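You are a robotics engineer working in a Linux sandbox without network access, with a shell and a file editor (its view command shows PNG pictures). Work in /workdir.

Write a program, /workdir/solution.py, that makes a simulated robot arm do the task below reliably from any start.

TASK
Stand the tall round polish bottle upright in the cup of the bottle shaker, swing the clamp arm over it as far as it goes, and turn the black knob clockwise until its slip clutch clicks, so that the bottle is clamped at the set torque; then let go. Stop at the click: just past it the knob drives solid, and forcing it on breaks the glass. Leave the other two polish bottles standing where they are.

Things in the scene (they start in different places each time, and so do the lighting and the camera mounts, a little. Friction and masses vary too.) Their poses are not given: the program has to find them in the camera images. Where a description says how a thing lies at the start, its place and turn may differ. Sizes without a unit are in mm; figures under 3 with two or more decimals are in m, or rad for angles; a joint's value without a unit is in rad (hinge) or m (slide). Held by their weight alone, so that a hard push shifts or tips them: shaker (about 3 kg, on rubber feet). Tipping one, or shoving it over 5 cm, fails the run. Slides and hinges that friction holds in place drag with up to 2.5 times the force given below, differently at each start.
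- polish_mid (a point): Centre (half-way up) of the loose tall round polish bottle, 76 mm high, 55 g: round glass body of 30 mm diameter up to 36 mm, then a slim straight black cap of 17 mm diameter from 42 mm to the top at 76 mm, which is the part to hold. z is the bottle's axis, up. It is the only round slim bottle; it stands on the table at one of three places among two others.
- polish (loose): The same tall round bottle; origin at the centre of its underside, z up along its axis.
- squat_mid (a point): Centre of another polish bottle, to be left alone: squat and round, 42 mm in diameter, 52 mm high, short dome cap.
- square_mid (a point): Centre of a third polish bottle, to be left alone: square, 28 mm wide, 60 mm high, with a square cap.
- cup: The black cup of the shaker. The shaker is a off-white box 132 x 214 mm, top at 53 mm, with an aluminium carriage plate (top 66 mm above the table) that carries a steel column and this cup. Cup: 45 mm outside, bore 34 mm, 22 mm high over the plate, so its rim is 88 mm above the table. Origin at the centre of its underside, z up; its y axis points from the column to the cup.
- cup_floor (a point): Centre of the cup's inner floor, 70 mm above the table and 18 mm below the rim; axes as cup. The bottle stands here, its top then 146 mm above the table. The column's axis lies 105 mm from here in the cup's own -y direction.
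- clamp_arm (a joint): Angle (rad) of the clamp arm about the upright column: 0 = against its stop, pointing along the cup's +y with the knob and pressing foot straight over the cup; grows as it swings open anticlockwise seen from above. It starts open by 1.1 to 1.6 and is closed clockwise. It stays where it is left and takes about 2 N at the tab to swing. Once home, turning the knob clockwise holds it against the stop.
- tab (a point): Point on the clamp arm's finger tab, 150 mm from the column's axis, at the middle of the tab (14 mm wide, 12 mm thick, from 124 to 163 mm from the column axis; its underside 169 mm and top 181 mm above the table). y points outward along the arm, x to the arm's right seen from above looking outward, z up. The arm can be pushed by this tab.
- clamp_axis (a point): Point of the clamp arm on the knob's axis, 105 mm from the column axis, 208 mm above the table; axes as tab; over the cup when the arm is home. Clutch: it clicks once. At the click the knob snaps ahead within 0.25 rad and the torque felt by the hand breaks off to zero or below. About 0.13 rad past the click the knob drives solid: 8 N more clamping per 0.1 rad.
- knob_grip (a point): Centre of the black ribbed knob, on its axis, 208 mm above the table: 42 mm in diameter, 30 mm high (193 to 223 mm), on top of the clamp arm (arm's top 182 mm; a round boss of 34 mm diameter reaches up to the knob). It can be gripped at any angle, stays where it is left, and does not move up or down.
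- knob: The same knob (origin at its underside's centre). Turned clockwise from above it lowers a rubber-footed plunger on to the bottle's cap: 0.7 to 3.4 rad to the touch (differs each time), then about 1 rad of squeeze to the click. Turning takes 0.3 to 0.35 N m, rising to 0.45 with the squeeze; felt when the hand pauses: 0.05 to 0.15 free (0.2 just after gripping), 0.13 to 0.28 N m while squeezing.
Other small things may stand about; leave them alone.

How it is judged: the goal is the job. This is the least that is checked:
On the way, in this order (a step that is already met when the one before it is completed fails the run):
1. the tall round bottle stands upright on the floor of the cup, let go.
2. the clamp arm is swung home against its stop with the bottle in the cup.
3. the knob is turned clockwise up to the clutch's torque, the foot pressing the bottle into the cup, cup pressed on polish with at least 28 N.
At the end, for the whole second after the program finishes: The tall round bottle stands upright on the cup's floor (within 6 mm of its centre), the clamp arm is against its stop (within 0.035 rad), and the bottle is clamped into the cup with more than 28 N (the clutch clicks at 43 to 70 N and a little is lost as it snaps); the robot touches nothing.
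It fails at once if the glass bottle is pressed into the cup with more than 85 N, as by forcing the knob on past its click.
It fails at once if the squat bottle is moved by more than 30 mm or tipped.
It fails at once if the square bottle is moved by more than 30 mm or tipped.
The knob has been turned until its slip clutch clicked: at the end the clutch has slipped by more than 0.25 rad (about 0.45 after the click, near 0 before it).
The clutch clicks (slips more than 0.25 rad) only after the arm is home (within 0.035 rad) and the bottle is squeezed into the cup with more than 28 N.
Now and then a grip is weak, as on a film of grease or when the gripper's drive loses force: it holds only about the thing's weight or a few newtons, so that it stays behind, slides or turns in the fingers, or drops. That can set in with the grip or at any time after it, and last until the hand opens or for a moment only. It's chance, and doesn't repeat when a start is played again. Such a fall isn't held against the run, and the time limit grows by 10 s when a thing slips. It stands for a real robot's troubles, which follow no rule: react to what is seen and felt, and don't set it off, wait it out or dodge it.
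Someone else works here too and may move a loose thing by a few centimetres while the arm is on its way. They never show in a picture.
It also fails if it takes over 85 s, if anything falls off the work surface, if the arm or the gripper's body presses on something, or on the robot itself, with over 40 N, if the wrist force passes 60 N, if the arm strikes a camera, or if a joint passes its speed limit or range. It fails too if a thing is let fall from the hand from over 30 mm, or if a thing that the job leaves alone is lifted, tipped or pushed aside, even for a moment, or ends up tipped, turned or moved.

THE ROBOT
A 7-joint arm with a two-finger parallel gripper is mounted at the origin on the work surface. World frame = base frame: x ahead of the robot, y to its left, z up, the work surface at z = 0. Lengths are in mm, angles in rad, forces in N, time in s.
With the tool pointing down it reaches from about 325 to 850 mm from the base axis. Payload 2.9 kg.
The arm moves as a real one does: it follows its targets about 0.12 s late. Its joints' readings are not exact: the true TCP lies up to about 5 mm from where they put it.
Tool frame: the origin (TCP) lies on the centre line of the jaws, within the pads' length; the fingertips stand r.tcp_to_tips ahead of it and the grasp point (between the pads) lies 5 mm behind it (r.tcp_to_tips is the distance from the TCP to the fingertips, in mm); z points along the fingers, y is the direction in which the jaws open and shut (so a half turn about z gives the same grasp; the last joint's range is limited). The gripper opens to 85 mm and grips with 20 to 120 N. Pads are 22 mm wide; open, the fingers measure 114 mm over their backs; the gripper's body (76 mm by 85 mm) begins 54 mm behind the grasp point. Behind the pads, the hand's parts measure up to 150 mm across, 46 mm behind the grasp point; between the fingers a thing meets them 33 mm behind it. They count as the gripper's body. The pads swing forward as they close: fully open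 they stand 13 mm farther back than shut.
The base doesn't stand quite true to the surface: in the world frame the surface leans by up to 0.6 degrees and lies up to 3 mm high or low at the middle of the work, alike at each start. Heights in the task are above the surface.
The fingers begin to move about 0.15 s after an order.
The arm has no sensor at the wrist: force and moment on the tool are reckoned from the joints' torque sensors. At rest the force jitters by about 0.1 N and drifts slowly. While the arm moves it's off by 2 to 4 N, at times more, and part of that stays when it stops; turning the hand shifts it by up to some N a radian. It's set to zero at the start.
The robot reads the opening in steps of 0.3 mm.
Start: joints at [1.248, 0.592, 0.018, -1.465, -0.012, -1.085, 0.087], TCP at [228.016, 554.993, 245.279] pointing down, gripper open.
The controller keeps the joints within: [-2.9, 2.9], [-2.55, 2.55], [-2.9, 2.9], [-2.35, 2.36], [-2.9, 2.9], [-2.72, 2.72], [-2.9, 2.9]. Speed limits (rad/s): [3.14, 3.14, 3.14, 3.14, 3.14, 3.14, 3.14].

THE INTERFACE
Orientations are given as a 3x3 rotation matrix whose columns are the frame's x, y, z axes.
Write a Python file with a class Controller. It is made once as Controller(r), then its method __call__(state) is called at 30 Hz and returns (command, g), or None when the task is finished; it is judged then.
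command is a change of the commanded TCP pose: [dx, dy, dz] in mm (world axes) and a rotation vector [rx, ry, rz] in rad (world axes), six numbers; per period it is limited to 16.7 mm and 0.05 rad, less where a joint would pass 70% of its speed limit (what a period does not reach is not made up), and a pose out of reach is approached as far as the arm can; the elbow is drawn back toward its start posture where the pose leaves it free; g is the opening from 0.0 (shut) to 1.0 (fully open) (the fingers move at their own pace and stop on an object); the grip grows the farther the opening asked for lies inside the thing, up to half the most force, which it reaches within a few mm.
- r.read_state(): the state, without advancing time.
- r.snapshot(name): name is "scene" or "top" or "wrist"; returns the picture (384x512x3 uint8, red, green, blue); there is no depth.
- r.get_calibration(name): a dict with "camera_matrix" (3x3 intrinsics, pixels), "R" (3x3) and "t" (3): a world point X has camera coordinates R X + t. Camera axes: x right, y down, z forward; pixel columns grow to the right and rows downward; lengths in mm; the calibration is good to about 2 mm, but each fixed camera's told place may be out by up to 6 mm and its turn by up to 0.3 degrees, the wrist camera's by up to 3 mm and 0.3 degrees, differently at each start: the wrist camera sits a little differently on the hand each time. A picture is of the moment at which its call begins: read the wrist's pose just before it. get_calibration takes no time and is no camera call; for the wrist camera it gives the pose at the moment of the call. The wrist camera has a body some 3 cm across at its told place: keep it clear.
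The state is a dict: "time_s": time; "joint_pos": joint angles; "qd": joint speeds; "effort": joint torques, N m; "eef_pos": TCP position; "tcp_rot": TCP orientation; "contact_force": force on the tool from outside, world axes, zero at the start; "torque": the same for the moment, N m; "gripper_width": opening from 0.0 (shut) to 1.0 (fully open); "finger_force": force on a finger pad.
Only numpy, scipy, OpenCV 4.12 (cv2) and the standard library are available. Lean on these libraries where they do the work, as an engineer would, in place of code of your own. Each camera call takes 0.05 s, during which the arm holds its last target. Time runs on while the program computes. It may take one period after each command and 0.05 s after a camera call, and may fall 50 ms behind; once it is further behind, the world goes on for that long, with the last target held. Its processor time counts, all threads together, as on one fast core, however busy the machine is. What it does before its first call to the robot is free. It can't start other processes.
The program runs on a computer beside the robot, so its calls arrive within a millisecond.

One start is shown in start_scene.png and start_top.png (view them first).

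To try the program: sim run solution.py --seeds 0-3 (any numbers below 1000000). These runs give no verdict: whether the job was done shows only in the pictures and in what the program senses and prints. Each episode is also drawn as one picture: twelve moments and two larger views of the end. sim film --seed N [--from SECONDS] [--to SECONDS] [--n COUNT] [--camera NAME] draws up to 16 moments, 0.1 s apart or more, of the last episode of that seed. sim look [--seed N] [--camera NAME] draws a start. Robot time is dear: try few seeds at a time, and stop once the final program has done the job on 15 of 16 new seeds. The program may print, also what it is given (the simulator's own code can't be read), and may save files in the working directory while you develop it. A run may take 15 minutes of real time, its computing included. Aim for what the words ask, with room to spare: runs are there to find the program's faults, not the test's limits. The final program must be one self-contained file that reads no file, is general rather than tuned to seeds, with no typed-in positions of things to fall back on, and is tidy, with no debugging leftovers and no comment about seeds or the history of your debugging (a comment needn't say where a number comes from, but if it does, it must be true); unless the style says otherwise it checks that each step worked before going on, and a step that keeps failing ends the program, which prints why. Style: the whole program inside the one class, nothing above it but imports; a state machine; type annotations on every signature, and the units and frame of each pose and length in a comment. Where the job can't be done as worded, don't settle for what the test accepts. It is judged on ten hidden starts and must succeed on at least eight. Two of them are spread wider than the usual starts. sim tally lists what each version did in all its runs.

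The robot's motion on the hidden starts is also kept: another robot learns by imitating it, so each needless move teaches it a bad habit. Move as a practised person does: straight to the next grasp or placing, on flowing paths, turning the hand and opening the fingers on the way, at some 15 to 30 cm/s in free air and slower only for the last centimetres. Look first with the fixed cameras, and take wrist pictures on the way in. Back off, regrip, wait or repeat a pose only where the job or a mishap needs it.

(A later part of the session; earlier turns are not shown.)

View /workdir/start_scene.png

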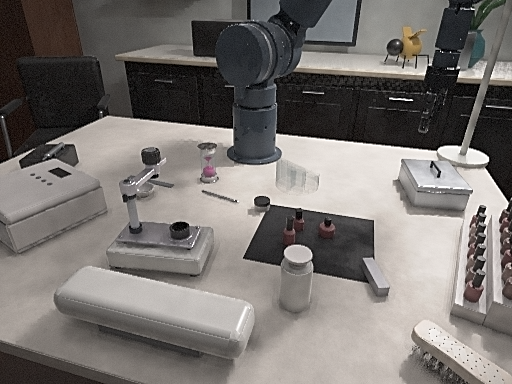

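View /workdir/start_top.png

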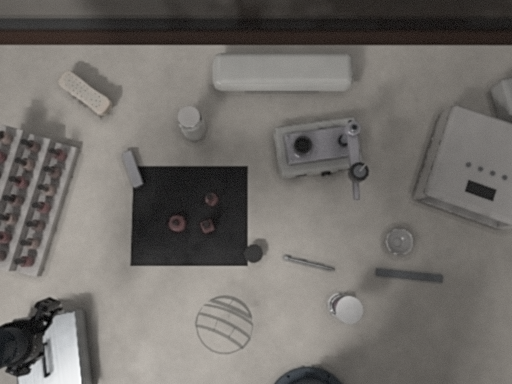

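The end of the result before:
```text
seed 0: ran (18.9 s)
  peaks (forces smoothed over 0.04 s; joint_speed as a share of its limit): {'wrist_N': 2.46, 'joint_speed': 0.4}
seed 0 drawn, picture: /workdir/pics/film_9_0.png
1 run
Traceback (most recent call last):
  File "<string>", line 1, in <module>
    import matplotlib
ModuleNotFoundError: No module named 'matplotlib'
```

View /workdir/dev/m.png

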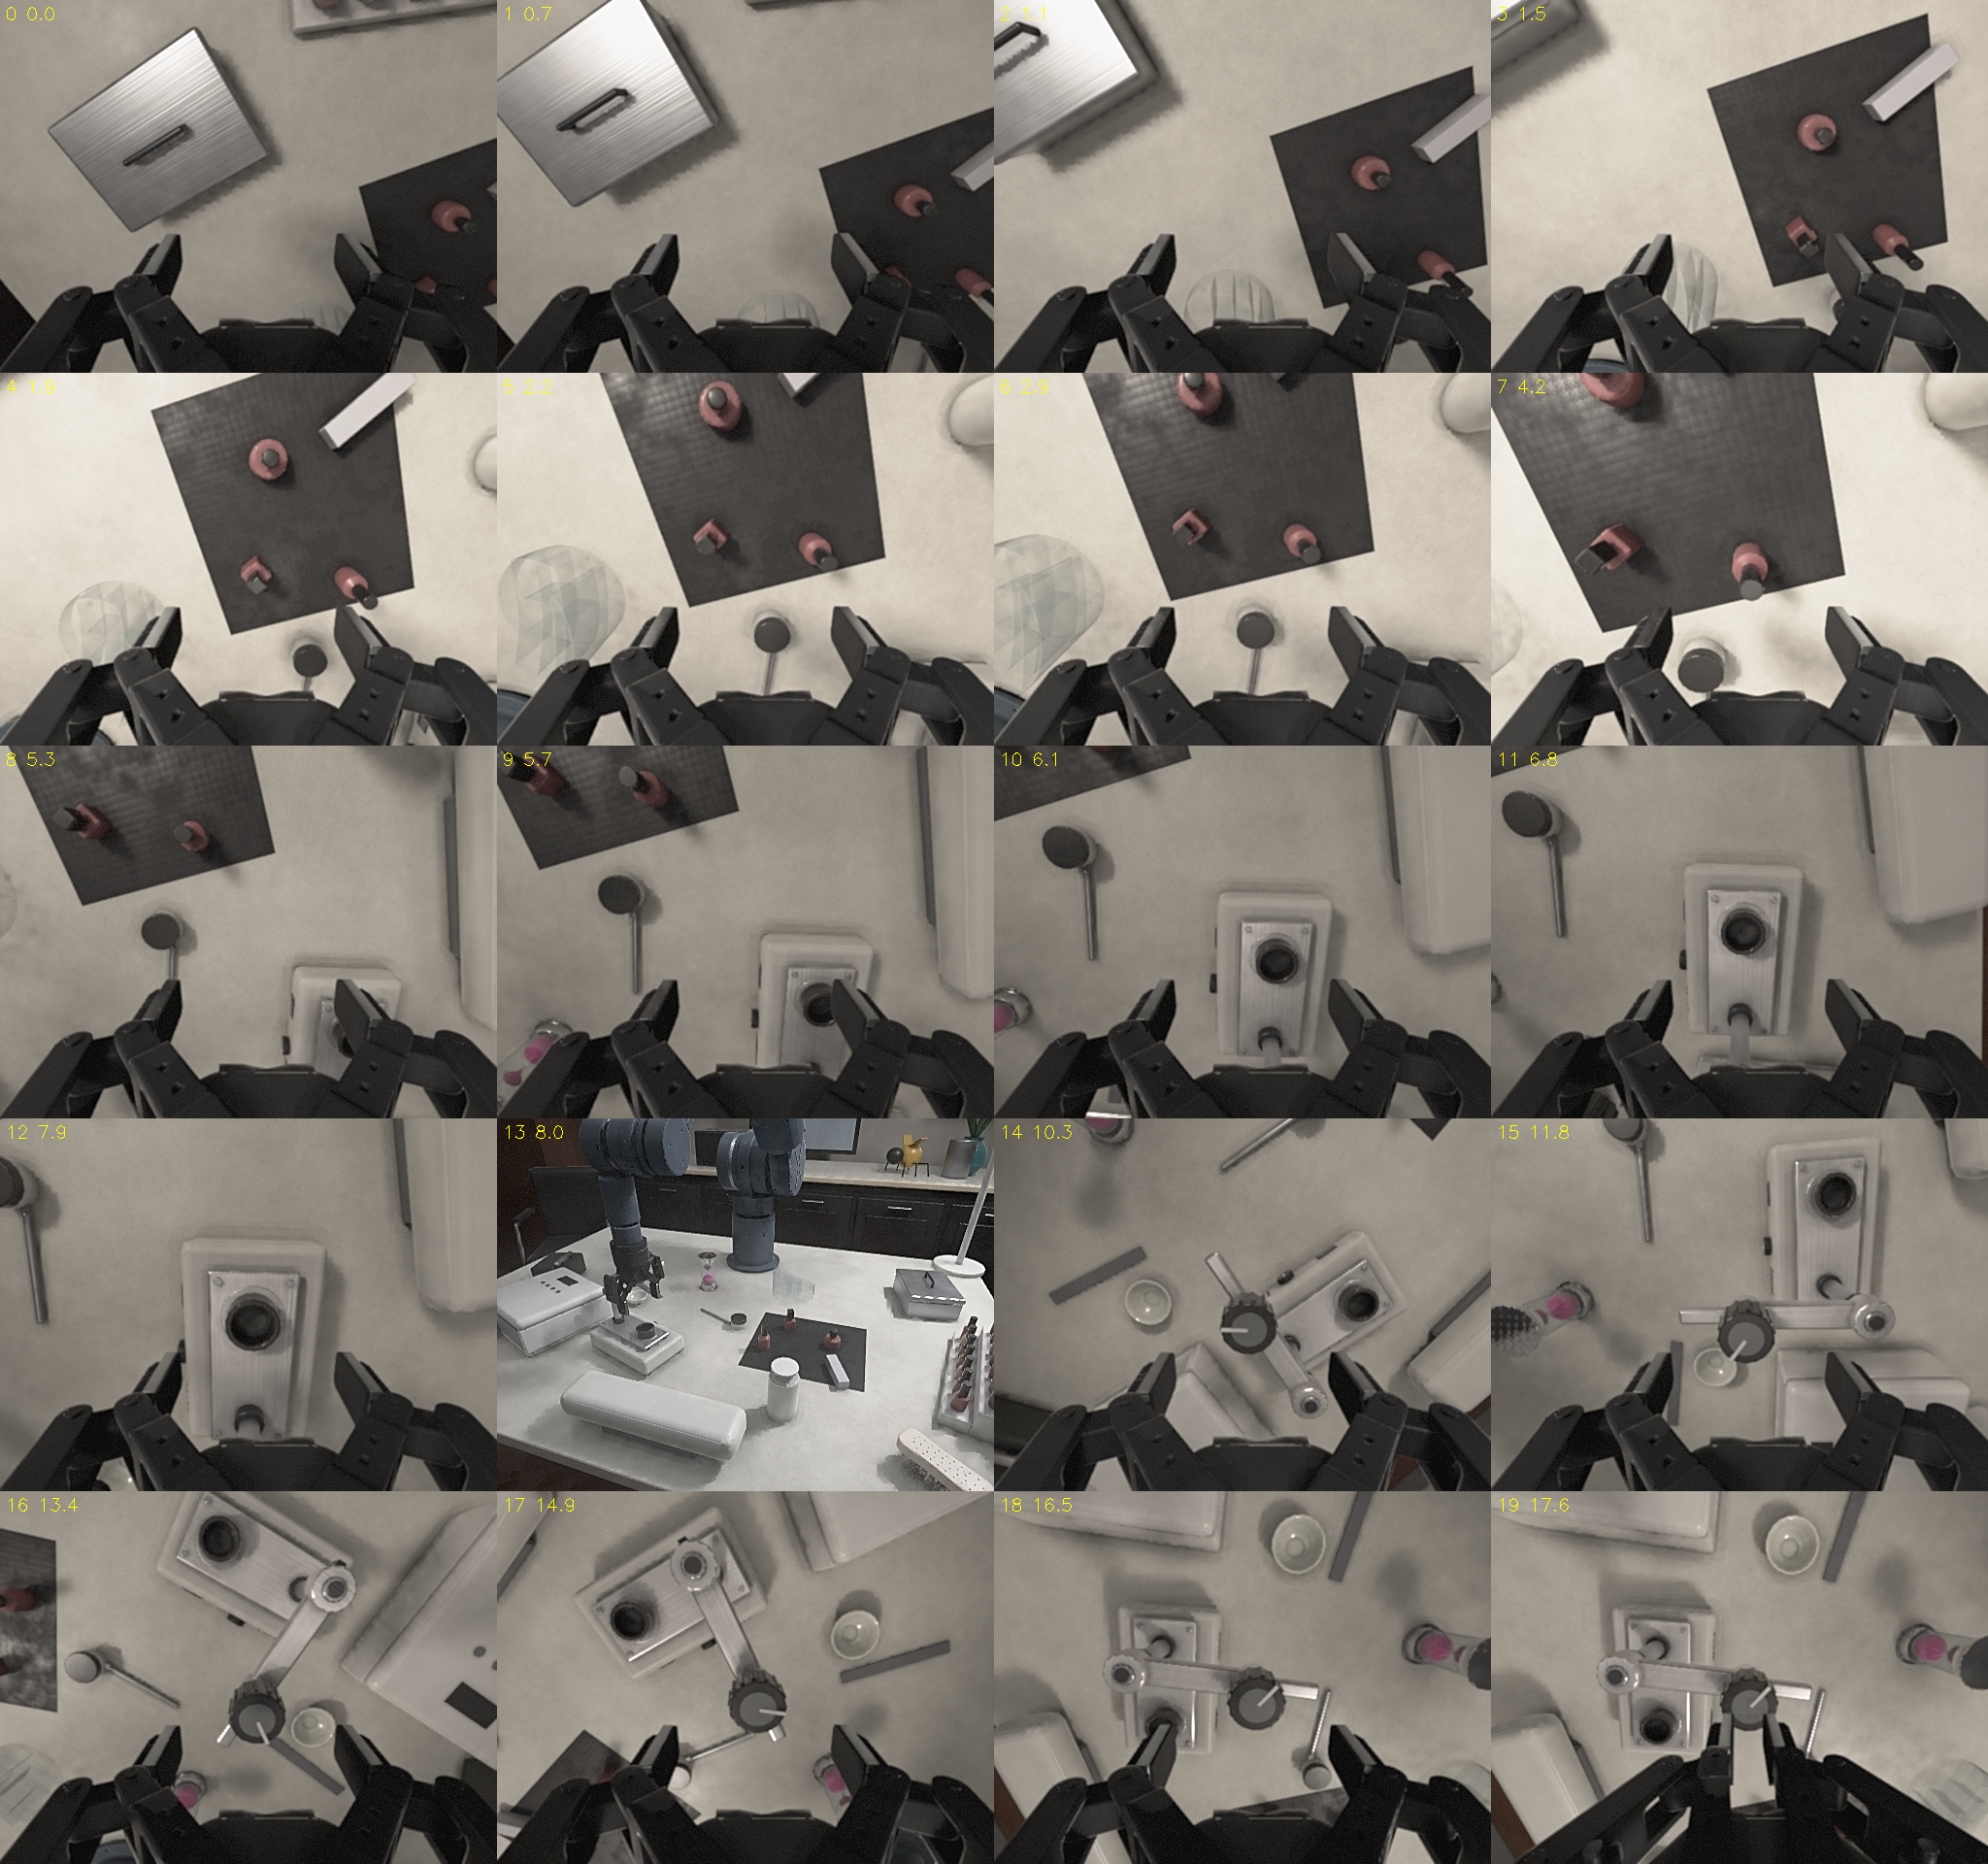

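```bash
cd /workdir; cat > dev/z.py <<'E'
import pickle,cv2,numpy as np
log,pics=pickle.load(open('dev/survey.pkl','rb'))
def crop(i,x,y,w=50,f=5): return cv2.resize(pics[i][1][y-w:y+w,x-w:x+w,::-1],None,fx=f,fy=f,interpolation=cv2.INTER_CUBIC)
L=[crop(7,266,200),crop(7,125,180),crop(2,388,178),crop(12,260,208),crop(14,262,212),crop(15,395,208),crop(12,170,260),crop(12,360,260),crop(3,410,255),crop(3,320,240),crop(18,270,212),crop(11,258,190)]
cv2.imwrite('dev/m.png',np.vstack([np.hstack(L[i:i+4]) for i in range(0,len(L),4)]))
np.set_printoptions(precision=3,suppress=True,linewidth=200)
c,st=pics[0][2:]
print('cam in tool',st['tcp_rot'].T@(-c['R'].T@c['t']-st['eef_pos']),'\n',c['R']@st['tcp_rot'])
for p in pics[3:6]:
    c,st=p[2:];print(st['tcp_rot'].T@(-c['R'].T@c['t']-st['eef_pos']))
for l in log[:90:2]+log[90::8]:
    R=l['tcp_rot'];print(f"{l['time_s']:.2f}",l['cmd']-l['eef_pos'],f"{l['yaw']-np.arctan2(R[1,0],R[0,0]):.3f}",R[:2,2],l['contact_force'],l['torque'],f"{l['joint_pos'][6]:.2f} {l['effort'][6]:.3f}",round(l['gripper_width'],3))
E
python3 dev/z.py
```

View /workdir/dev/m.png

```text
cam in tool [  77.318   -5.959 -127.72 ] 
 [[ 0.001  1.     0.001]
 [-0.953  0.001 -0.302]
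 [-0.302 -0.001  0.953]]
[  77.318   -5.96  -127.721]
[  77.318   -5.96  -127.721]
[  77.318   -5.96  -127.721]
0.00 [0. 0. 0.] 0.000 [-0.005 -0.009] [0. 0. 0.] [-0.002 -0.001 -0.003] 0.09 0.016 0.998
0.12 [ 0.8   -1.069 -0.235] 0.000 [-0.005 -0.009] [ 0.064 -0.43  -0.23 ] [-0.094 -0.041  0.016] 0.09 -0.051 0.998
0.18 [ 2.273 -4.649 -0.781] 0.001 [-0.004 -0.006] [-1.163 -0.002  0.688] [0.027 0.214 0.019] 0.09 -0.727 0.998
0.25 [  4.079 -10.044  -2.303] -0.000 [-0.     0.002] [-1.328  0.276 -1.436] [-0.105  0.173  0.07 ] 0.08 -0.809 0.998
0.32 [  6.949 -12.809  -4.204] -0.003 [0.003 0.004] [-2.088  0.961  0.137] [0.084 0.323 0.036] 0.07 -0.824 0.998
0.38 [  9.218 -14.695  -6.08 ] -0.005 [0.005 0.005] [-1.541  1.936 -0.093] [ 0.255  0.168 -0.023] 0.06 -0.929 0.998
0.45 [ 10.299 -16.435  -7.844] -0.003 [0.005 0.007] [-2.216  1.135 -0.458] [0.109 0.344 0.03 ] 0.05 -0.907 0.998
0.52 [ 10.985 -17.987  -9.111] 0.000 [0.006 0.008] [-1.808  1.822 -0.768] [ 0.222  0.27  -0.004] 0.03 -0.912 0.998
0.58 [ 11.533 -19.405  -9.996] 0.002 [0.006 0.009] [-2.556  2.01  -0.892] [0.271 0.351 0.002] 0.01 -0.939 0.998
0.65 [ 12.494 -21.14  -10.578] 0.003 [0.006 0.009] [-1.329  2.353  0.924] [ 0.345  0.242 -0.034] -0.02 -0.977 0.998
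0.72 [ 13.566 -22.854 -10.974] 0.004 [0.006 0.009] [-1.003  2.669 -1.822] [ 0.377  0.059 -0.078] -0.05 -1.023 0.998
0.83 [  8.796 -16.195 -10.372] 0.008 [0.007 0.007] [-0.65  -0.087  1.383] [ 0.193  0.276 -0.017] -0.09 -0.983 0.998
0.90 [ 14.251 -23.99  -11.711] 0.003 [0.006 0.01 ] [-2.317  3.634 -0.313] [ 0.445  0.223 -0.054] -0.12 -1.039 0.998
0.97 [ 16.275 -27.433 -11.912] 0.002 [0.006 0.011] [-1.752  2.749 -0.946] [ 0.361  0.191 -0.045] -0.15 -1.038 0.998
1.03 [ 16.52  -27.711 -12.04 ] 0.004 [0.006 0.01 ] [-1.766  1.936  0.363] [ 0.288  0.318 -0.002] -0.19 -1.026 0.998
1.10 [ 16.697 -27.989 -12.379] 0.005 [0.006 0.01 ] [-1.219  1.779 -0.65 ] [ 0.249  0.186 -0.032] -0.23 -1.039 0.998
1.22 [ 10.398 -18.531 -11.219] 0.011 [0.007 0.008] [ 1.719 -1.234 -0.955] [-0.03  -0.126 -0.06 ] -0.29 -1.080 0.998
1.28 [ 15.919 -26.995 -12.576] 0.003 [0.006 0.011] [-4.169  3.8    0.816] [0.423 0.551 0.009] -0.32 -1.017 0.998
1.35 [ 17.057 -29.565 -12.787] 0.003 [0.006 0.012] [-1.924  1.577 -0.806] [0.134 0.291 0.022] -0.36 -1.001 0.998
1.42 [ 16.809 -28.881 -12.78 ] 0.004 [0.007 0.01 ] [-2.117  1.795 -0.743] [ 0.263  0.321 -0.013] -0.40 -1.028 0.998
1.48 [ 16.359 -28.053 -12.792] 0.005 [0.007 0.01 ] [-1.686  0.989 -0.917] [0.107 0.276 0.015] -0.45 -0.962 0.998
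1.60 [  9.666 -17.786 -11.957] 0.011 [0.008 0.009] [ 0.562  0.081 -1.466] [ 0.175 -0.008 -0.073] -0.51 -1.086 0.998
1.67 [ 13.869 -25.401 -13.917] 0.003 [0.009 0.013] [-4.18   5.558 -0.691] [ 0.675  0.553 -0.045] -0.54 -1.056 0.998
1.73 [ 13.607 -26.207 -15.21 ] 0.004 [0.011 0.014] [-0.183  1.447 -0.899] [ 0.188  0.044 -0.05 ] -0.58 -1.031 0.998
1.80 [ 12.664 -25.79  -16.723] 0.004 [0.013 0.016] [-1.488  0.316 -0.671] [-0.022  0.215  0.031] -0.62 -0.966 0.998
1.87 [ 11.222 -24.829 -17.926] 0.004 [0.016 0.018] [-1.938  2.866 -1.008] [ 0.429  0.32  -0.043] -0.66 -0.990 0.998
1.98 [  5.283 -14.841 -16.14 ] 0.008 [0.016 0.016] [ 0.436 -0.227 -1.015] [ 0.111  0.007 -0.053] -0.71 -1.019 0.998
2.05 [  7.892 -18.966 -16.639] 0.003 [0.015 0.017] [-1.493  3.376 -0.052] [ 0.322  0.216 -0.001] -0.73 -0.960 0.998
2.12 [  7.795 -16.295 -16.276] 0.005 [0.015 0.015] [-2.321  0.721 -0.413] [0.147 0.38  0.001] -0.76 -0.925 0.998
2.18 [  7.35  -13.084 -15.354] 0.006 [0.013 0.013] [-1.135  1.524  0.397] [ 0.234  0.229 -0.033] -0.79 -0.943 0.998
2.25 [  7.033  -9.188 -14.136] 0.007 [0.011 0.01 ] [-1.848  1.032  0.418] [0.192 0.362 0.007] -0.81 -0.876 0.998
2.37 [  4.536  -0.863 -11.42 ] 0.010 [0.007 0.007] [-1.881 -1.058 -1.926] [-0.118  0.239  0.021] -0.83 -0.837 0.998
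2.43 [  3.418  -1.989 -10.741] 0.006 [0.008 0.008] [-2.371  1.971  0.632] [0.282 0.422 0.001] -0.85 -0.860 0.998
2.50 [ 0.91  -0.635 -9.468] 0.004 [0.008 0.008] [-0.969  0.382 -1.537] [0.034 0.129 0.013] -0.85 -0.804 0.998
2.57 [-0.466  0.546 -7.864] 0.004 [0.006 0.008] [-0.522  0.896  0.306] [ 0.167  0.14  -0.022] -0.86 -0.818 0.998
2.63 [-0.699  0.536 -6.82 ] 0.003 [0.004 0.008] [-0.434  0.675  0.06 ] [ 0.105  0.079 -0.015] -0.86 -0.851 0.998
2.70 [-0.776  0.108 -6.415] 0.001 [0.004 0.009] [-1.307  0.598 -0.301] [0.049 0.216 0.017] -0.86 -0.763 0.998
2.77 [-1.028 -0.104 -6.421] 0.001 [0.004 0.009] [-1.266  0.563 -0.35 ] [0.044 0.22  0.015] -0.86 -0.777 0.998
2.83 [-1.241 -0.219 -6.46 ] 0.001 [0.004 0.009] [-1.429  0.169 -0.023] [0.006 0.248 0.028] -0.86 -0.801 0.998
2.90 [-1.337 -0.481 -6.436] 0.001 [0.004 0.01 ] [-1.242  0.153 -0.083] [-0.012  0.22   0.033] -0.86 -0.782 0.998
3.02 [-0.353 -0.738 -7.436] 0.001 [0.004 0.01 ] [-1.097  0.277 -0.328] [0.028 0.158 0.009] -0.86 -0.818 0.998
3.08 [  2.397  -1.327 -10.458] -0.000 [0.004 0.01 ] [-0.287  0.456 -0.18 ] [ 0.034  0.012 -0.013] -0.87 -0.860 0.998
3.15 [  5.046  -2.338 -14.087] -0.001 [0.005 0.01 ] [-2.43   0.015 -0.11 ] [-0.086  0.336  0.068] -0.87 -0.778 0.998
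3.22 [  6.54   -2.543 -16.927] -0.000 [0.007 0.011] [-2.107  0.493  1.899] [0.118 0.385 0.017] -0.87 -0.805 0.998
3.28 [  8.269  -2.969 -18.185] 0.000 [0.006 0.011] [-2.331  1.242  1.012] [0.198 0.409 0.006] -0.88 -0.841 0.998
3.35 [  9.618  -3.211 -18.228] 0.001 [0.004 0.011] [-2.317 -0.349  0.953] [-0.046  0.399  0.067] -0.88 -0.770 0.998
3.62 [  7.651  -1.75  -13.002] 0.004 [0.   0.01] [-1.726 -1.048 -1.189] [-0.219  0.268  0.092] -0.90 -0.732 0.998
3.88 [-0.652 -0.215 -4.906] 0.002 [0.001 0.009] [-1.771 -0.267  0.164] [-0.05   0.332  0.06 ] -0.91 -0.757 0.998
4.15 [-1.059 -0.427 -5.324] 0.001 [0.002 0.009] [-1.752  1.859  0.262] [ 0.28   0.291 -0.023] -0.91 -0.850 0.998
4.47 [  3.139 -16.423  12.955] -0.003 [0.005 0.01 ] [-0.716  2.204 -1.233] [ 0.239  0.146 -0.017] -0.93 -0.921 0.998
4.73 [  3.285 -18.53   11.551] 0.001 [0.01 0.01] [-1.189  1.282 -1.546] [ 0.16   0.164 -0.016] -1.00 -0.906 0.998
5.00 [-1.871 -4.151 -2.371] 0.005 [0.011 0.01 ] [-1.67   0.341 -1.263] [0.068 0.251 0.008] -1.06 -0.808 0.998
5.27 [  4.438 -13.954  -8.32 ] -0.003 [0.008 0.011] [-1.715  1.827 -0.511] [ 0.22   0.259 -0.009] -1.08 -0.904 0.998
5.58 [  9.075 -22.32   -7.767] -0.002 [0.006 0.011] [-2.978  2.209 -0.776] [0.241 0.43  0.014] -1.14 -0.891 0.998
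5.90 [  9.48  -21.053  -6.209] -0.000 [0.004 0.01 ] [-3.486  1.534  0.075] [0.105 0.553 0.079] -1.23 -0.826 0.998
6.22 [ 4.581 -9.535 -5.383] 0.004 [0.003 0.009] [-0.296 -1.663 -0.762] [-0.116  0.038 -0.008] -1.29 -0.856 0.998
6.48 [-0.36  -2.2   -6.201] 0.002 [0.004 0.009] [-1.192  0.86   0.475] [ 0.208  0.237 -0.034] -1.32 -0.835 0.998
6.75 [-1.384 -1.375 -5.416] -0.001 [0.003 0.01 ] [-1.745  1.976 -0.574] [ 0.286  0.287 -0.041] -1.32 -0.625 0.998
7.07 [ -1.717  -0.433 -14.941] -0.001 [0.003 0.009] [-2.292  1.304 -1.103] [ 0.16  0.34 -0.  ] -1.32 0.668 0.998
7.33 [ -1.973  -0.984 -20.608] -0.000 [0.004 0.01 ] [-1.641  0.301  0.294] [0.045 0.295 0.029] -1.32 0.765 0.998
7.60 [-0.525 -1.263 -4.516] -0.001 [-0.001  0.011] [-0.075  1.267 -0.517] [ 0.188  0.006 -0.055] -1.32 0.905 0.998
7.87 [-1.647 -0.849 -5.08 ] 0.000 [0.003 0.01 ] [0.059 1.51  0.438] [ 0.24   0.008 -0.061] -1.32 0.735 0.998
8.23 [ 0.958 -0.717 21.063] 0.000 [-0.002  0.009] [-0.216 -0.519 -2.206] [-0.16   0.108  0.067] -1.32 1.042 0.998
8.50 [ 0.864  0.798 21.836] 0.002 [0.001 0.007] [-0.551  1.88  -1.745] [ 0.232  0.004 -0.062] -1.32 0.785 0.998
8.77 [-1.7    0.283 -3.066] 0.010 [0.006 0.007] [-0.554 -0.003 -0.926] [-0.09   0.036  0.015] -1.31 0.684 0.998
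9.03 [-13.299  -6.581  -5.831] 0.085 [-0.005  0.01 ] [ 0.02   0.028 -0.057] [-0.036 -0.035  0.001] -1.40 -1.118 0.998
9.30 [-18.783  -8.853  -7.137] 0.125 [-0.005  0.01 ] [-1.289  1.191 -0.751] [ 0.177  0.186 -0.039] -1.67 -1.189 0.998
9.57 [-17.026  -7.508  -8.493] 0.116 [-0.006  0.009] [-2.91   0.735 -0.085] [ 0.118  0.484 -0.047] -2.00 -1.169 0.998
9.83 [-7.819 -2.242 -9.478] 0.057 [-0.007  0.007] [-2.515  0.387 -0.257] [ 0.073  0.349 -0.059] -2.25 -0.954 0.998
10.10 [-2.865  1.143 -9.166] -0.000 [-0.004  0.005] [-2.96   1.069  1.181] [ 0.124  0.59  -0.099] -2.33 -0.918 0.998
10.42 [-0.715  0.697 -9.434] -0.008 [-0.001  0.007] [-3.751 -1.017  0.319] [-0.218  0.628 -0.005] -2.34 -0.750 0.998
10.68 [ 2.817 -1.034 -4.369] -0.108 [-0.011  0.01 ] [-2.507 -0.643  0.459] [-0.129  0.447  0.005] -2.24 1.132 0.998
10.95 [ 2.188 -1.097 -4.537] -0.151 [-0.006  0.011] [-1.36  -0.044 -0.497] [-0.025  0.215  0.012] -1.97 1.162 0.998
11.22 [ 1.846 -1.223 -4.268] -0.123 [-0.003  0.011] [-2.545 -0.032 -0.91 ] [-0.076  0.364  0.059] -1.66 1.095 0.998
11.48 [ 1.611 -1.34  -3.999] -0.027 [-0.001  0.01 ] [-0.989 -0.002 -0.731] [-0.066  0.142  0.032] -1.47 0.802 0.998
11.75 [-0.015 -1.059 -4.976] 0.001 [0.003 0.009] [-0.482  0.068 -0.162] [-0.016  0.083  0.011] -1.44 0.854 0.998
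12.07 [-1.271 -3.133 -4.303] -0.046 [0.003 0.012] [-0.404 -0.439 -1.004] [-0.1    0.025  0.022] -1.42 1.016 0.998
12.33 [-2.464  1.95  -8.575] -0.131 [0.012 0.005] [-0.179  1.146  0.521] [ 0.159  0.048 -0.02 ] -1.24 1.120 0.998
12.60 [-3.018  1.906 -7.779] -0.147 [0.015 0.003] [ 1.357  0.53  -0.518] [ 0.002 -0.215 -0.065] -0.93 1.067 0.998
12.87 [-4.055  2.056 -7.372] -0.093 [ 0.018 -0.001] [ 1.16  -1.721 -0.238] [-0.334 -0.197 -0.058] -0.64 0.917 0.998
13.13 [-4.265  2.177 -7.233] -0.004 [ 0.018 -0.002] [ 1.7   -1.479  0.146] [-0.268 -0.277 -0.093] -0.52 0.730 0.998
13.40 [-6.806 -2.372 -5.239] -0.003 [ 0.016 -0.   ] [ 0.674 -1.686  0.678] [-0.309 -0.027 -0.004] -0.50 0.829 0.998
13.72 [-2.501 -1.223 -5.939] -0.086 [0.011 0.001] [ 3.895 -1.652 -1.225] [-0.413 -0.642 -0.186] -0.43 0.892 0.998
13.98 [ 2.441  1.93  -8.647] -0.144 [ 0.01  -0.003] [ 3.407 -2.114 -0.277] [-0.404 -0.611 -0.206] -0.18 0.943 0.998
14.25 [ 2.167  1.707 -7.994] -0.134 [ 0.008 -0.006] [ 3.969 -3.562 -0.516] [-0.636 -0.652 -0.248] 0.14 0.820 0.998
14.52 [ 2.165  1.617 -7.534] -0.052 [ 0.005 -0.007] [ 2.316 -5.379 -0.017] [-0.952 -0.38  -0.288] 0.39 0.589 0.998
14.78 [ 0.611 -1.488 -6.398] 0.002 [ 0.004 -0.005] [ 2.163 -5.696 -0.124] [-1.028 -0.361 -0.302] 0.45 0.526 0.998
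15.10 [-1.707 -1.578 -5.98 ] -0.022 [ 0.002 -0.007] [ 0.839 -5.201  0.264] [-0.925 -0.149 -0.245] 0.47 0.688 0.998
15.37 [-0.107 -0.848 -6.501] -0.118 [ 0.001 -0.007] [ 2.087 -5.533 -1.861] [-1.043 -0.234 -0.296] 0.61 0.833 0.998
15.63 [ 0.328  2.789 -8.922] -0.148 [ 0.008 -0.012] [ 1.242 -5.771 -1.408] [-0.979 -0.101 -0.286] 0.91 0.858 0.998
15.90 [-0.282  2.993 -8.008] -0.111 [ 0.005 -0.012] [-0.951 -6.22  -0.58 ] [-1.062  0.204 -0.308] 1.22 0.734 0.998
16.17 [-0.254  3.046 -7.86 ] -0.011 [ 0.003 -0.012] [-1.427 -6.745 -0.888] [-1.128  0.274 -0.317] 1.40 0.504 0.998
16.43 [-3.612 -1.522 -4.399] -0.002 [-0.003 -0.011] [-2.159 -7.671 -0.675] [-1.301  0.366 -0.364] 1.43 0.458 0.998
16.75 [-1.235 -0.738 -6.507] 0.001 [-0.005 -0.009] [-1.539 -6.422 -1.245] [-1.087  0.3   -0.294] 1.45 0.564 0.933
17.02 [ 0.668 -1.27  -6.332] 0.001 [-0.01  -0.007] [-0.252 -8.33  -0.425] [-1.433  0.062 -0.342] 1.47 0.485 0.486
17.28 [-0.749 -0.727 -6.255] 0.001 [-0.005 -0.009] [-1.439 -7.452 -0.697] [-1.281  0.269 -0.34 ] 1.48 0.463 0.198
17.55 [-1.201 -0.576 -6.23 ] 0.001 [-0.004 -0.009] [-2.108 -8.873 -1.393] [-1.498  0.417 -0.415] 1.49 0.433 0.198
```

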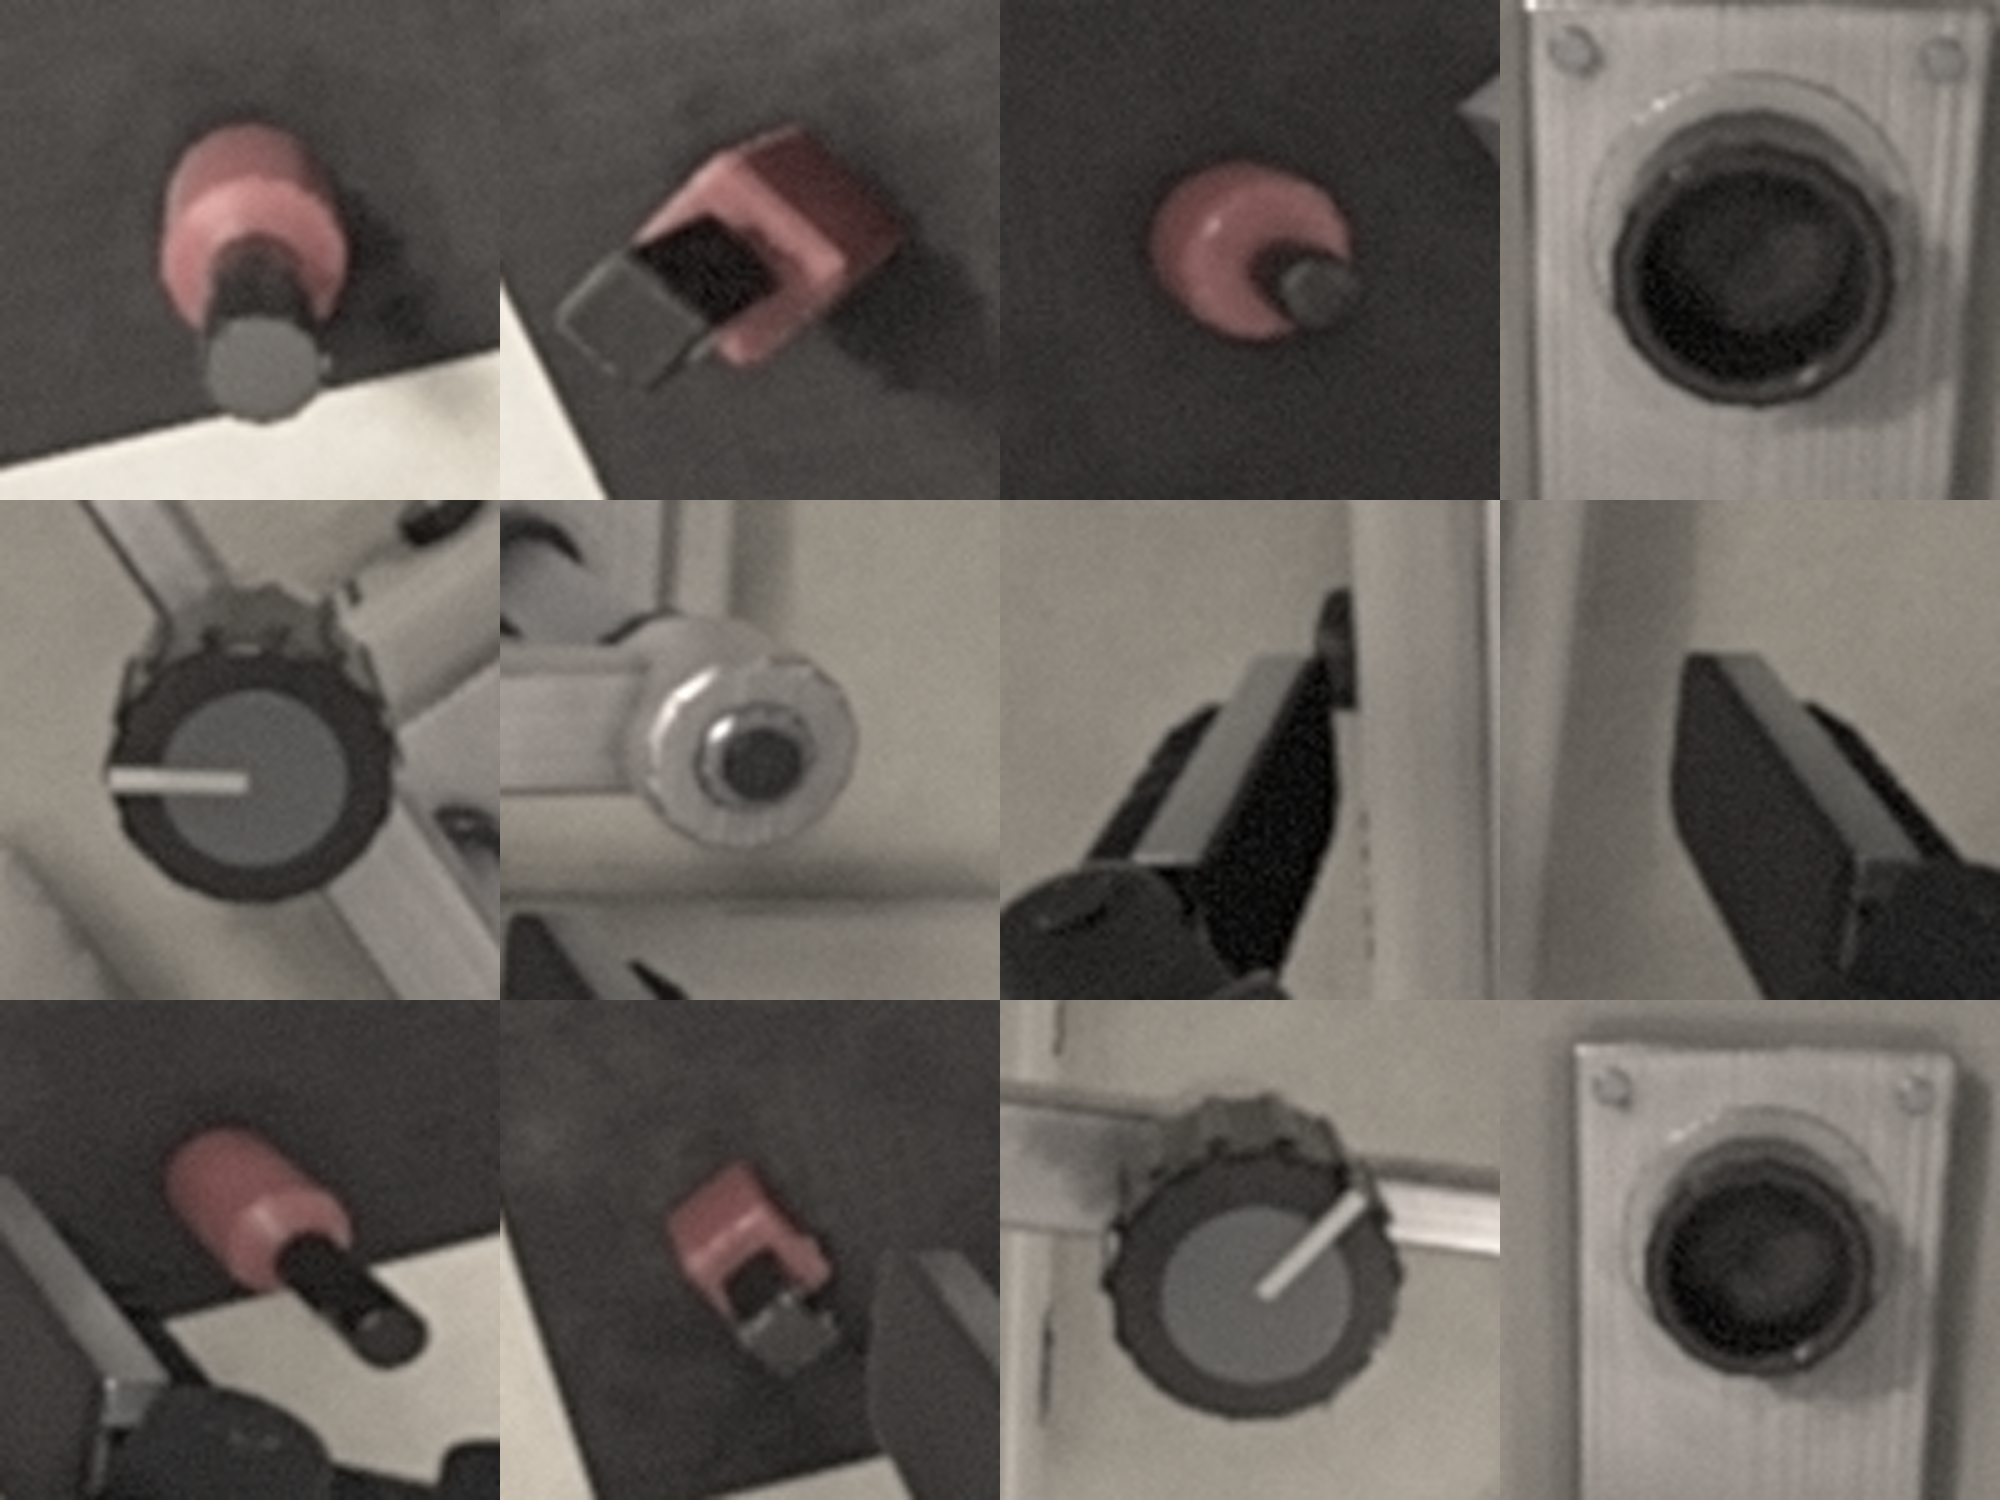

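```bash
cd /workdir; cat > dev/z2.py <<'E'
import pickle,cv2,numpy as np
log,pics=pickle.load(open('dev/survey.pkl','rb'))
np.set_printoptions(precision=4,suppress=True,linewidth=200)
F=np.array([l['tcp_rot'].T@l['contact_force'] for l in log]);T=np.array([l['tcp_rot'].T@l['torque'] for l in log])
A=np.c_[F,np.ones(len(F))];w=np.linalg.lstsq(A,T,rcond=None)[0];print(w,(T-A@w).std(0))
r=(T-A@w)[:,2]
np.set_printoptions(precision=3)
for i in list(range(0,14))+list(range(255,len(log),3)):
    l=log[i];print(f"{l['time_s']:.2f}",l['cmd']-l['eef_pos'],l['joint_pos'],F[i],f"{r[i]:.3f}")
E
python3 dev/z2.py
```

```text
[[-0.003   0.1705  0.0441]
 [-0.1648  0.0098  0.0152]
 [-0.04   -0.0104  0.0002]
 [-0.0026 -0.0109  0.0049]] [0.048  0.0431 0.0179]
0.00 [0. 0. 0.] [ 1.247  0.602  0.02  -1.465 -0.011 -1.085  0.087] [0. 0. 0.] -0.002
0.08 [ 0.089 -0.315 -0.214] [ 1.247  0.602  0.02  -1.465 -0.011 -1.085  0.087] [-0.312  0.256 -0.242] -0.005
0.12 [ 0.8   -1.069 -0.235] [ 1.248  0.602  0.02  -1.465 -0.01  -1.085  0.087] [-0.371  0.222  0.234] -0.008
0.15 [ 1.598 -2.27  -0.408] [ 1.248  0.602  0.02  -1.465 -0.01  -1.085  0.087] [-1.025 -0.282  0.001] 0.028
0.18 [ 2.273 -4.649 -0.781] [ 1.247  0.602  0.02  -1.465 -0.01  -1.082  0.087] [-0.447 -1.076 -0.684] 0.011
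0.22 [ 2.973 -7.755 -1.463] [ 1.247  0.601  0.019 -1.466 -0.011 -1.077  0.086] [-0.118 -1.315  1.147] -0.064
0.25 [  4.079 -10.044  -2.303] [ 1.248  0.599  0.018 -1.469 -0.011 -1.072  0.083] [-0.247 -1.333  1.437] -0.044
0.28 [  5.423 -11.607  -3.257] [ 1.248  0.596  0.016 -1.474 -0.011 -1.068  0.079] [-1.245 -0.978  0.951] -0.026
0.32 [  6.949 -12.809  -4.204] [ 1.247  0.592  0.014 -1.48  -0.01  -1.065  0.074] [ 0.116 -2.295 -0.138] -0.009
0.35 [  8.376 -13.773  -5.11 ] [ 1.246  0.589  0.012 -1.486 -0.01  -1.062  0.069] [ 0.873 -2.81  -0.105] -0.001
0.38 [  9.218 -14.695  -6.08 ] [ 1.243  0.585  0.01  -1.494 -0.01  -1.058  0.063] [ 1.233 -2.145  0.095] -0.001
0.42 [  9.828 -15.62   -7.024] [ 1.239  0.58   0.008 -1.501 -0.009 -1.053  0.055] [ 0.771 -1.839  0.755] -0.003
0.45 [ 10.299 -16.435  -7.844] [ 1.234  0.576  0.005 -1.509 -0.006 -1.048  0.047] [ 0.238 -2.48   0.454] -0.005
0.48 [ 10.68  -17.235  -8.537] [ 1.229  0.572  0.002 -1.518 -0.004 -1.043  0.038] [ 1.892 -1.732  0.992] -0.006
9.20 [-17.55   -8.464  -6.405] [-0.134  0.607  0.098 -1.363 -0.05  -1.18  -1.557] [ 1.064 -0.448  0.229] 0.000
9.30 [-18.783  -8.853  -7.137] [-0.155  0.578  0.105 -1.412 -0.052 -1.161 -1.671] [ 1.252 -1.219  0.769] -0.002
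9.40 [-19.009  -8.759  -7.711] [-0.177  0.548  0.111 -1.463 -0.054 -1.141 -1.793] [ 0.263 -2.716  0.384] 0.005
9.50 [-18.167  -8.169  -8.205] [-0.2    0.519  0.118 -1.511 -0.055 -1.122 -1.917] [ 1.83  -1.337  1.093] 0.004
9.60 [-16.281  -7.094  -8.631] [-0.221  0.492  0.123 -1.555 -0.055 -1.105 -2.036] [-0.208 -2.581  0.349] 0.010
9.70 [-13.343  -5.467  -9.008] [-0.24   0.469  0.126 -1.593 -0.056 -1.091 -2.143] [ 1.063 -2.166  1.18 ] -0.003
9.80 [-9.355 -3.124 -9.364] [-0.255  0.452  0.126 -1.622 -0.056 -1.08  -2.23 ] [ 1.108 -1.826 -0.529] 0.006
9.90 [-4.678 -0.77  -9.641] [-0.264  0.44   0.126 -1.64  -0.056 -1.073 -2.29 ] [ 1.539 -3.668 -0.819] 0.002
10.00 [-2.708 -0.516 -9.65 ] [-0.265  0.436  0.126 -1.647 -0.056 -1.069 -2.318] [ 1.258 -4.709  0.726] -0.004
10.10 [-2.865  1.143 -9.166] [-0.265  0.437  0.123 -1.648 -0.055 -1.065 -2.328] [ 2.614 -1.763 -1.165] 0.008
10.20 [-1.263  3.619 -9.581] [-0.264  0.436  0.113 -1.648 -0.049 -1.063 -2.332] [ 1.442 -3.658  1.079] 0.023
10.30 [-0.971  2.338 -9.641] [-0.258  0.436  0.107 -1.648 -0.045 -1.062 -2.335] [ 0.595 -3.125  0.243] -0.003
10.45 [-0.54   0.403 -8.888] [-0.25   0.438  0.099 -1.648 -0.041 -1.061 -2.337] [ 1.969 -3.055  0.125] 0.006
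10.55 [ 1.134 -0.619 -6.387] [-0.243  0.443  0.09  -1.648 -0.036 -1.061 -2.318] [ 1.523 -3.571 -1.096] 0.002
10.65 [ 2.913 -1.064 -4.377] [-0.231  0.449  0.073 -1.645 -0.027 -1.061 -2.266] [ 0.252 -3.101 -0.547] -0.008
10.75 [ 2.474 -1.013 -4.566] [-0.215  0.455  0.051 -1.637 -0.016 -1.061 -2.186] [ 1.05  -3.891 -0.297] 0.008
10.85 [ 2.29  -1.044 -4.605] [-0.197  0.462  0.024 -1.628 -0.002 -1.061 -2.085] [ 1.589 -2.94  -0.547] 0.012
10.95 [ 2.188 -1.097 -4.537] [-0.177  0.471 -0.005 -1.618  0.013 -1.061 -1.971] [ 0.237 -1.337  0.505] -0.005
11.05 [ 2.069 -1.147 -4.441] [-0.157  0.479 -0.034 -1.609  0.029 -1.061 -1.851] [ 0.139 -1.803 -0.304] -0.009
11.15 [ 1.938 -1.192 -4.334] [-0.138  0.487 -0.062 -1.6    0.045 -1.061 -1.734] [ 0.067 -2.05   0.57 ] 0.003
11.25 [ 1.803 -1.235 -4.234] [-0.121  0.495 -0.086 -1.592  0.058 -1.061 -1.628] [-0.084 -2.212 -0.489] 0.005
11.35 [ 1.686 -1.278 -4.13 ] [-0.108  0.501 -0.106 -1.586  0.069 -1.061 -1.541] [ 0.919 -2.535 -0.104] 0.003
11.45 [ 1.618 -1.321 -4.03 ] [-0.1    0.505 -0.118 -1.582  0.076 -1.061 -1.481] [-0.13  -0.38   0.302] -0.011
11.55 [ 1.527 -1.365 -4.009] [-0.098  0.506 -0.121 -1.581  0.078 -1.061 -1.453] [ 0.679 -1.15   0.014] -0.004
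11.65 [ 0.553 -1.101 -4.681] [-0.098  0.506 -0.121 -1.579  0.078 -1.061 -1.445] [ 0.04  -1.252 -0.556] -0.003
11.75 [-0.015 -1.059 -4.976] [-0.098  0.506 -0.121 -1.578  0.078 -1.061 -1.441] [-0.113 -0.474  0.162] -0.003
11.85 [-0.12  -1.19  -4.996] [-0.098  0.506 -0.121 -1.578  0.078 -1.061 -1.44 ] [-0.515 -0.416  0.625] 0.012
12.00 [-1.44  -3.644 -4.278] [-0.099  0.506 -0.115 -1.578  0.078 -1.061 -1.435] [-0.387 -0.131  1.004] -0.027
12.10 [-1.32  -3.206 -4.351] [-0.1    0.506 -0.115 -1.578  0.078 -1.061 -1.412] [-0.683 -1.051  0.125] 0.008
12.20 [-2.613 -1.908 -5.649] [-0.099  0.507 -0.118 -1.574  0.078 -1.061 -1.357] [ 1.628 -1.491  0.315] -0.038
12.30 [-2.44   1.925 -8.435] [-0.091  0.508 -0.136 -1.569  0.084 -1.061 -1.274] [ 0.788 -0.859  0.881] 0.017
12.40 [-2.487  1.889 -8.355] [-0.078  0.515 -0.157 -1.562  0.097 -1.061 -1.17 ] [ 0.508 -0.963  2.464] 0.002
12.50 [-2.709  1.86  -8.034] [-0.062  0.523 -0.181 -1.555  0.111 -1.061 -1.053] [2.065 0.581 0.707] -0.001
12.60 [-3.018  1.906 -7.779] [-0.046  0.532 -0.205 -1.547  0.126 -1.061 -0.931] [1.395 0.392 0.539] -0.008
12.70 [-3.422  1.966 -7.62 ] [-0.031  0.541 -0.229 -1.54   0.14  -1.061 -0.812] [1.372 0.79  0.416] -0.005
12.80 [-3.827  2.022 -7.477] [-0.018  0.548 -0.248 -1.534  0.152 -1.061 -0.704] [2.268 1.022 1.092] 0.006
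12.90 [-4.146  2.068 -7.322] [-0.009  0.554 -0.263 -1.529  0.161 -1.061 -0.614] [0.622 1.938 0.73 ] -0.007
13.00 [-4.287  2.061 -7.182] [-0.004  0.557 -0.27  -1.527  0.165 -1.061 -0.552] [ 2.178  1.342 -0.263] -0.006
13.10 [-4.264  2.113 -7.191] [-0.004  0.558 -0.271 -1.527  0.165 -1.061 -0.522] [2.048 1.11  0.289] -0.002
13.20 [-4.273  2.039 -7.157] [-0.004  0.558 -0.27  -1.527  0.165 -1.061 -0.511] [ 1.235  2.025 -0.165] -0.003
13.30 [-5.61  -0.713 -6.422] [-0.004  0.557 -0.264 -1.527  0.164 -1.061 -0.506] [0.624 3.511 0.212] -0.011
13.40 [-6.806 -2.372 -5.239] [-0.006  0.558 -0.255 -1.527  0.157 -1.061 -0.501] [ 0.331  1.789 -0.667] -0.047
13.55 [-2.651 -1.718 -4.293] [-0.013  0.553 -0.247 -1.535  0.151 -1.064 -0.495] [2.482 1.476 0.718] -0.003
13.65 [-2.182 -0.987 -5.642] [-0.015  0.55  -0.246 -1.537  0.149 -1.064 -0.469] [1.417 3.623 1.97 ] -0.005
13.75 [-2.315 -1.279 -5.647] [-0.014  0.55  -0.245 -1.537  0.149 -1.064 -0.412] [4.361 1.61  1.313] -0.014
13.85 [-0.472  1.683 -7.036] [-0.011  0.55  -0.256 -1.536  0.151 -1.064 -0.328] [ 2.485  1.311 -1.244] -0.003
13.95 [ 2.146  1.956 -8.522] [-0.     0.551 -0.275 -1.535  0.163 -1.067 -0.222] [1.175 1.773 0.034] 0.040
14.05 [ 2.21   1.88  -8.742] [ 0.013  0.559 -0.296 -1.528  0.176 -1.069 -0.104] [3.727 1.636 0.534] 0.008
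14.15 [ 2.073  1.767 -8.327] [ 0.026  0.569 -0.317 -1.521  0.19  -1.072  0.02 ] [4.106 2.131 1.083] 0.016
14.25 [ 2.167  1.707 -7.994] [ 0.038  0.578 -0.337 -1.513  0.203 -1.075  0.14 ] [5.165 1.306 0.568] -0.006
14.35 [ 2.177  1.672 -7.795] [ 0.047  0.586 -0.353 -1.507  0.214 -1.078  0.25 ] [5.308 1.114 0.9  ] 0.003
14.45 [ 2.167  1.633 -7.638] [ 0.054  0.592 -0.364 -1.503  0.221 -1.08   0.341] [5.172 2.542 0.458] 0.004
14.55 [ 2.16   1.608 -7.49 ] [ 0.057  0.594 -0.368 -1.501  0.224 -1.081  0.405] [5.011 3.503 0.843] -0.008
14.65 [ 2.168  1.722 -7.596] [ 0.056  0.594 -0.369 -1.501  0.224 -1.081  0.436] [5.921 1.891 1.736] -0.003
14.75 [ 1.346 -0.055 -6.972] [ 0.056  0.594 -0.364 -1.501  0.223 -1.081  0.449] [5.928 3.411 0.903] -0.012
14.85 [-0.553 -2.943 -5.304] [ 0.054  0.594 -0.352 -1.501  0.215 -1.081  0.456] [5.685 2.978 0.202] 0.008
14.95 [-1.389 -2.479 -4.305] [ 0.048  0.594 -0.341 -1.501  0.206 -1.081  0.462] [5.279 2.753 0.229] -0.013
15.10 [-1.707 -1.578 -5.98 ] [ 0.041  0.587 -0.33  -1.504  0.198 -1.081  0.471] [ 4.322  3.015 -0.227] 0.003
15.20 [-0.335 -1.256 -6.39 ] [ 0.038  0.583 -0.327 -1.507  0.195 -1.081  0.498] [ 5.927  2.63  -0.563] 0.006
15.30 [-0.452 -1.44  -6.443] [ 0.038  0.583 -0.327 -1.507  0.195 -1.081  0.556] [6.691 2.289 0.741] 0.010
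15.40 [ 0.496  0.387 -7.073] [ 0.04   0.584 -0.332 -1.507  0.195 -1.081  0.641] [5.667 1.603 1.554] -0.018
15.50 [ 2.2    2.127 -8.793] [ 0.046  0.585 -0.349 -1.506  0.206 -1.082  0.747] [5.777 2.072 0.777] -0.000
15.60 [ 0.945  2.656 -8.952] [ 0.056  0.593 -0.367 -1.499  0.219 -1.081  0.866] [5.627 1.61  0.561] -0.009
15.70 [-0.681  3.099 -8.597] [ 0.066  0.602 -0.385 -1.491  0.232 -1.081  0.99 ] [ 5.235  1.105 -0.727] 0.002
15.80 [-0.288  2.972 -8.228] [ 0.075  0.612 -0.402 -1.484  0.245 -1.087  1.11 ] [6.369 1.404 1.028] 0.006
15.90 [-0.282  2.993 -8.008] [ 0.082  0.619 -0.416 -1.478  0.256 -1.091  1.22 ] [6.239 0.761 0.651] 0.009
16.00 [-0.295  2.995 -7.867] [ 0.086  0.624 -0.425 -1.474  0.262 -1.094  1.311] [ 7.202  0.781 -0.427] 0.008
16.10 [-0.3    2.977 -7.733] [ 0.087  0.626 -0.426 -1.473  0.264 -1.095  1.376] [6.611 0.302 0.507] 0.017
16.20 [-0.337  3.013 -7.879] [ 0.087  0.626 -0.426 -1.473  0.264 -1.095  1.409] [ 8.165 -0.412  0.009] -0.023
16.30 [-1.889 -0.146 -6.409] [ 0.086  0.626 -0.417 -1.473  0.26  -1.095  1.422] [8.302 0.275 0.33 ] 0.021
16.40 [-3.255 -1.53  -4.546] [ 0.082  0.626 -0.403 -1.473  0.249 -1.095  1.431] [8.55  0.943 0.515] 0.002
16.50 [-4.456 -1.2   -5.331] [ 0.075  0.621 -0.391 -1.473  0.24  -1.095  1.438] [ 6.713 -1.172  0.996] 0.025
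16.65 [-2.268 -0.83  -6.518] [ 0.067  0.611 -0.378 -1.481  0.229 -1.095  1.446] [6.165 0.186 1.164] 0.005
16.75 [-1.235 -0.738 -6.507] [ 0.061  0.606 -0.369 -1.485  0.222 -1.095  1.451] [6.591 0.033 1.311] 0.000
16.85 [-0.431 -1.128 -6.278] [ 0.055  0.601 -0.357 -1.49   0.214 -1.095  1.457] [ 6.772 -0.881  0.695] 0.015
16.95 [ 0.27  -1.22  -6.291] [ 0.05   0.597 -0.347 -1.494  0.206 -1.095  1.463] [ 8.331 -1.766  1.418] 0.004
17.05 [ 0.853 -1.307 -6.336] [ 0.044  0.592 -0.337 -1.497  0.198 -1.095  1.469] [ 7.428 -1.387 -0.249] 0.011
17.15 [-0.4   -0.852 -6.311] [ 0.038  0.588 -0.327 -1.501  0.191 -1.09   1.474] [ 7.535 -0.292  0.175] 0.014
17.25 [-0.688 -0.751 -6.272] [ 0.033  0.584 -0.317 -1.504  0.184 -1.087  1.479] [7.64  0.149 0.701] 0.001
17.35 [-0.926 -0.661 -6.241] [ 0.028  0.58  -0.308 -1.508  0.178 -1.085  1.485] [ 7.91  -0.261  0.699] 0.005
17.45 [-1.098 -0.608 -6.232] [ 0.023  0.576 -0.299 -1.511  0.171 -1.083  1.489] [ 8.804 -0.018  0.91 ] 0.004
17.55 [-1.201 -0.576 -6.23 ] [ 0.018  0.572 -0.29  -1.514  0.165 -1.082  1.494] [9.106 0.027 1.483] 0.010
```

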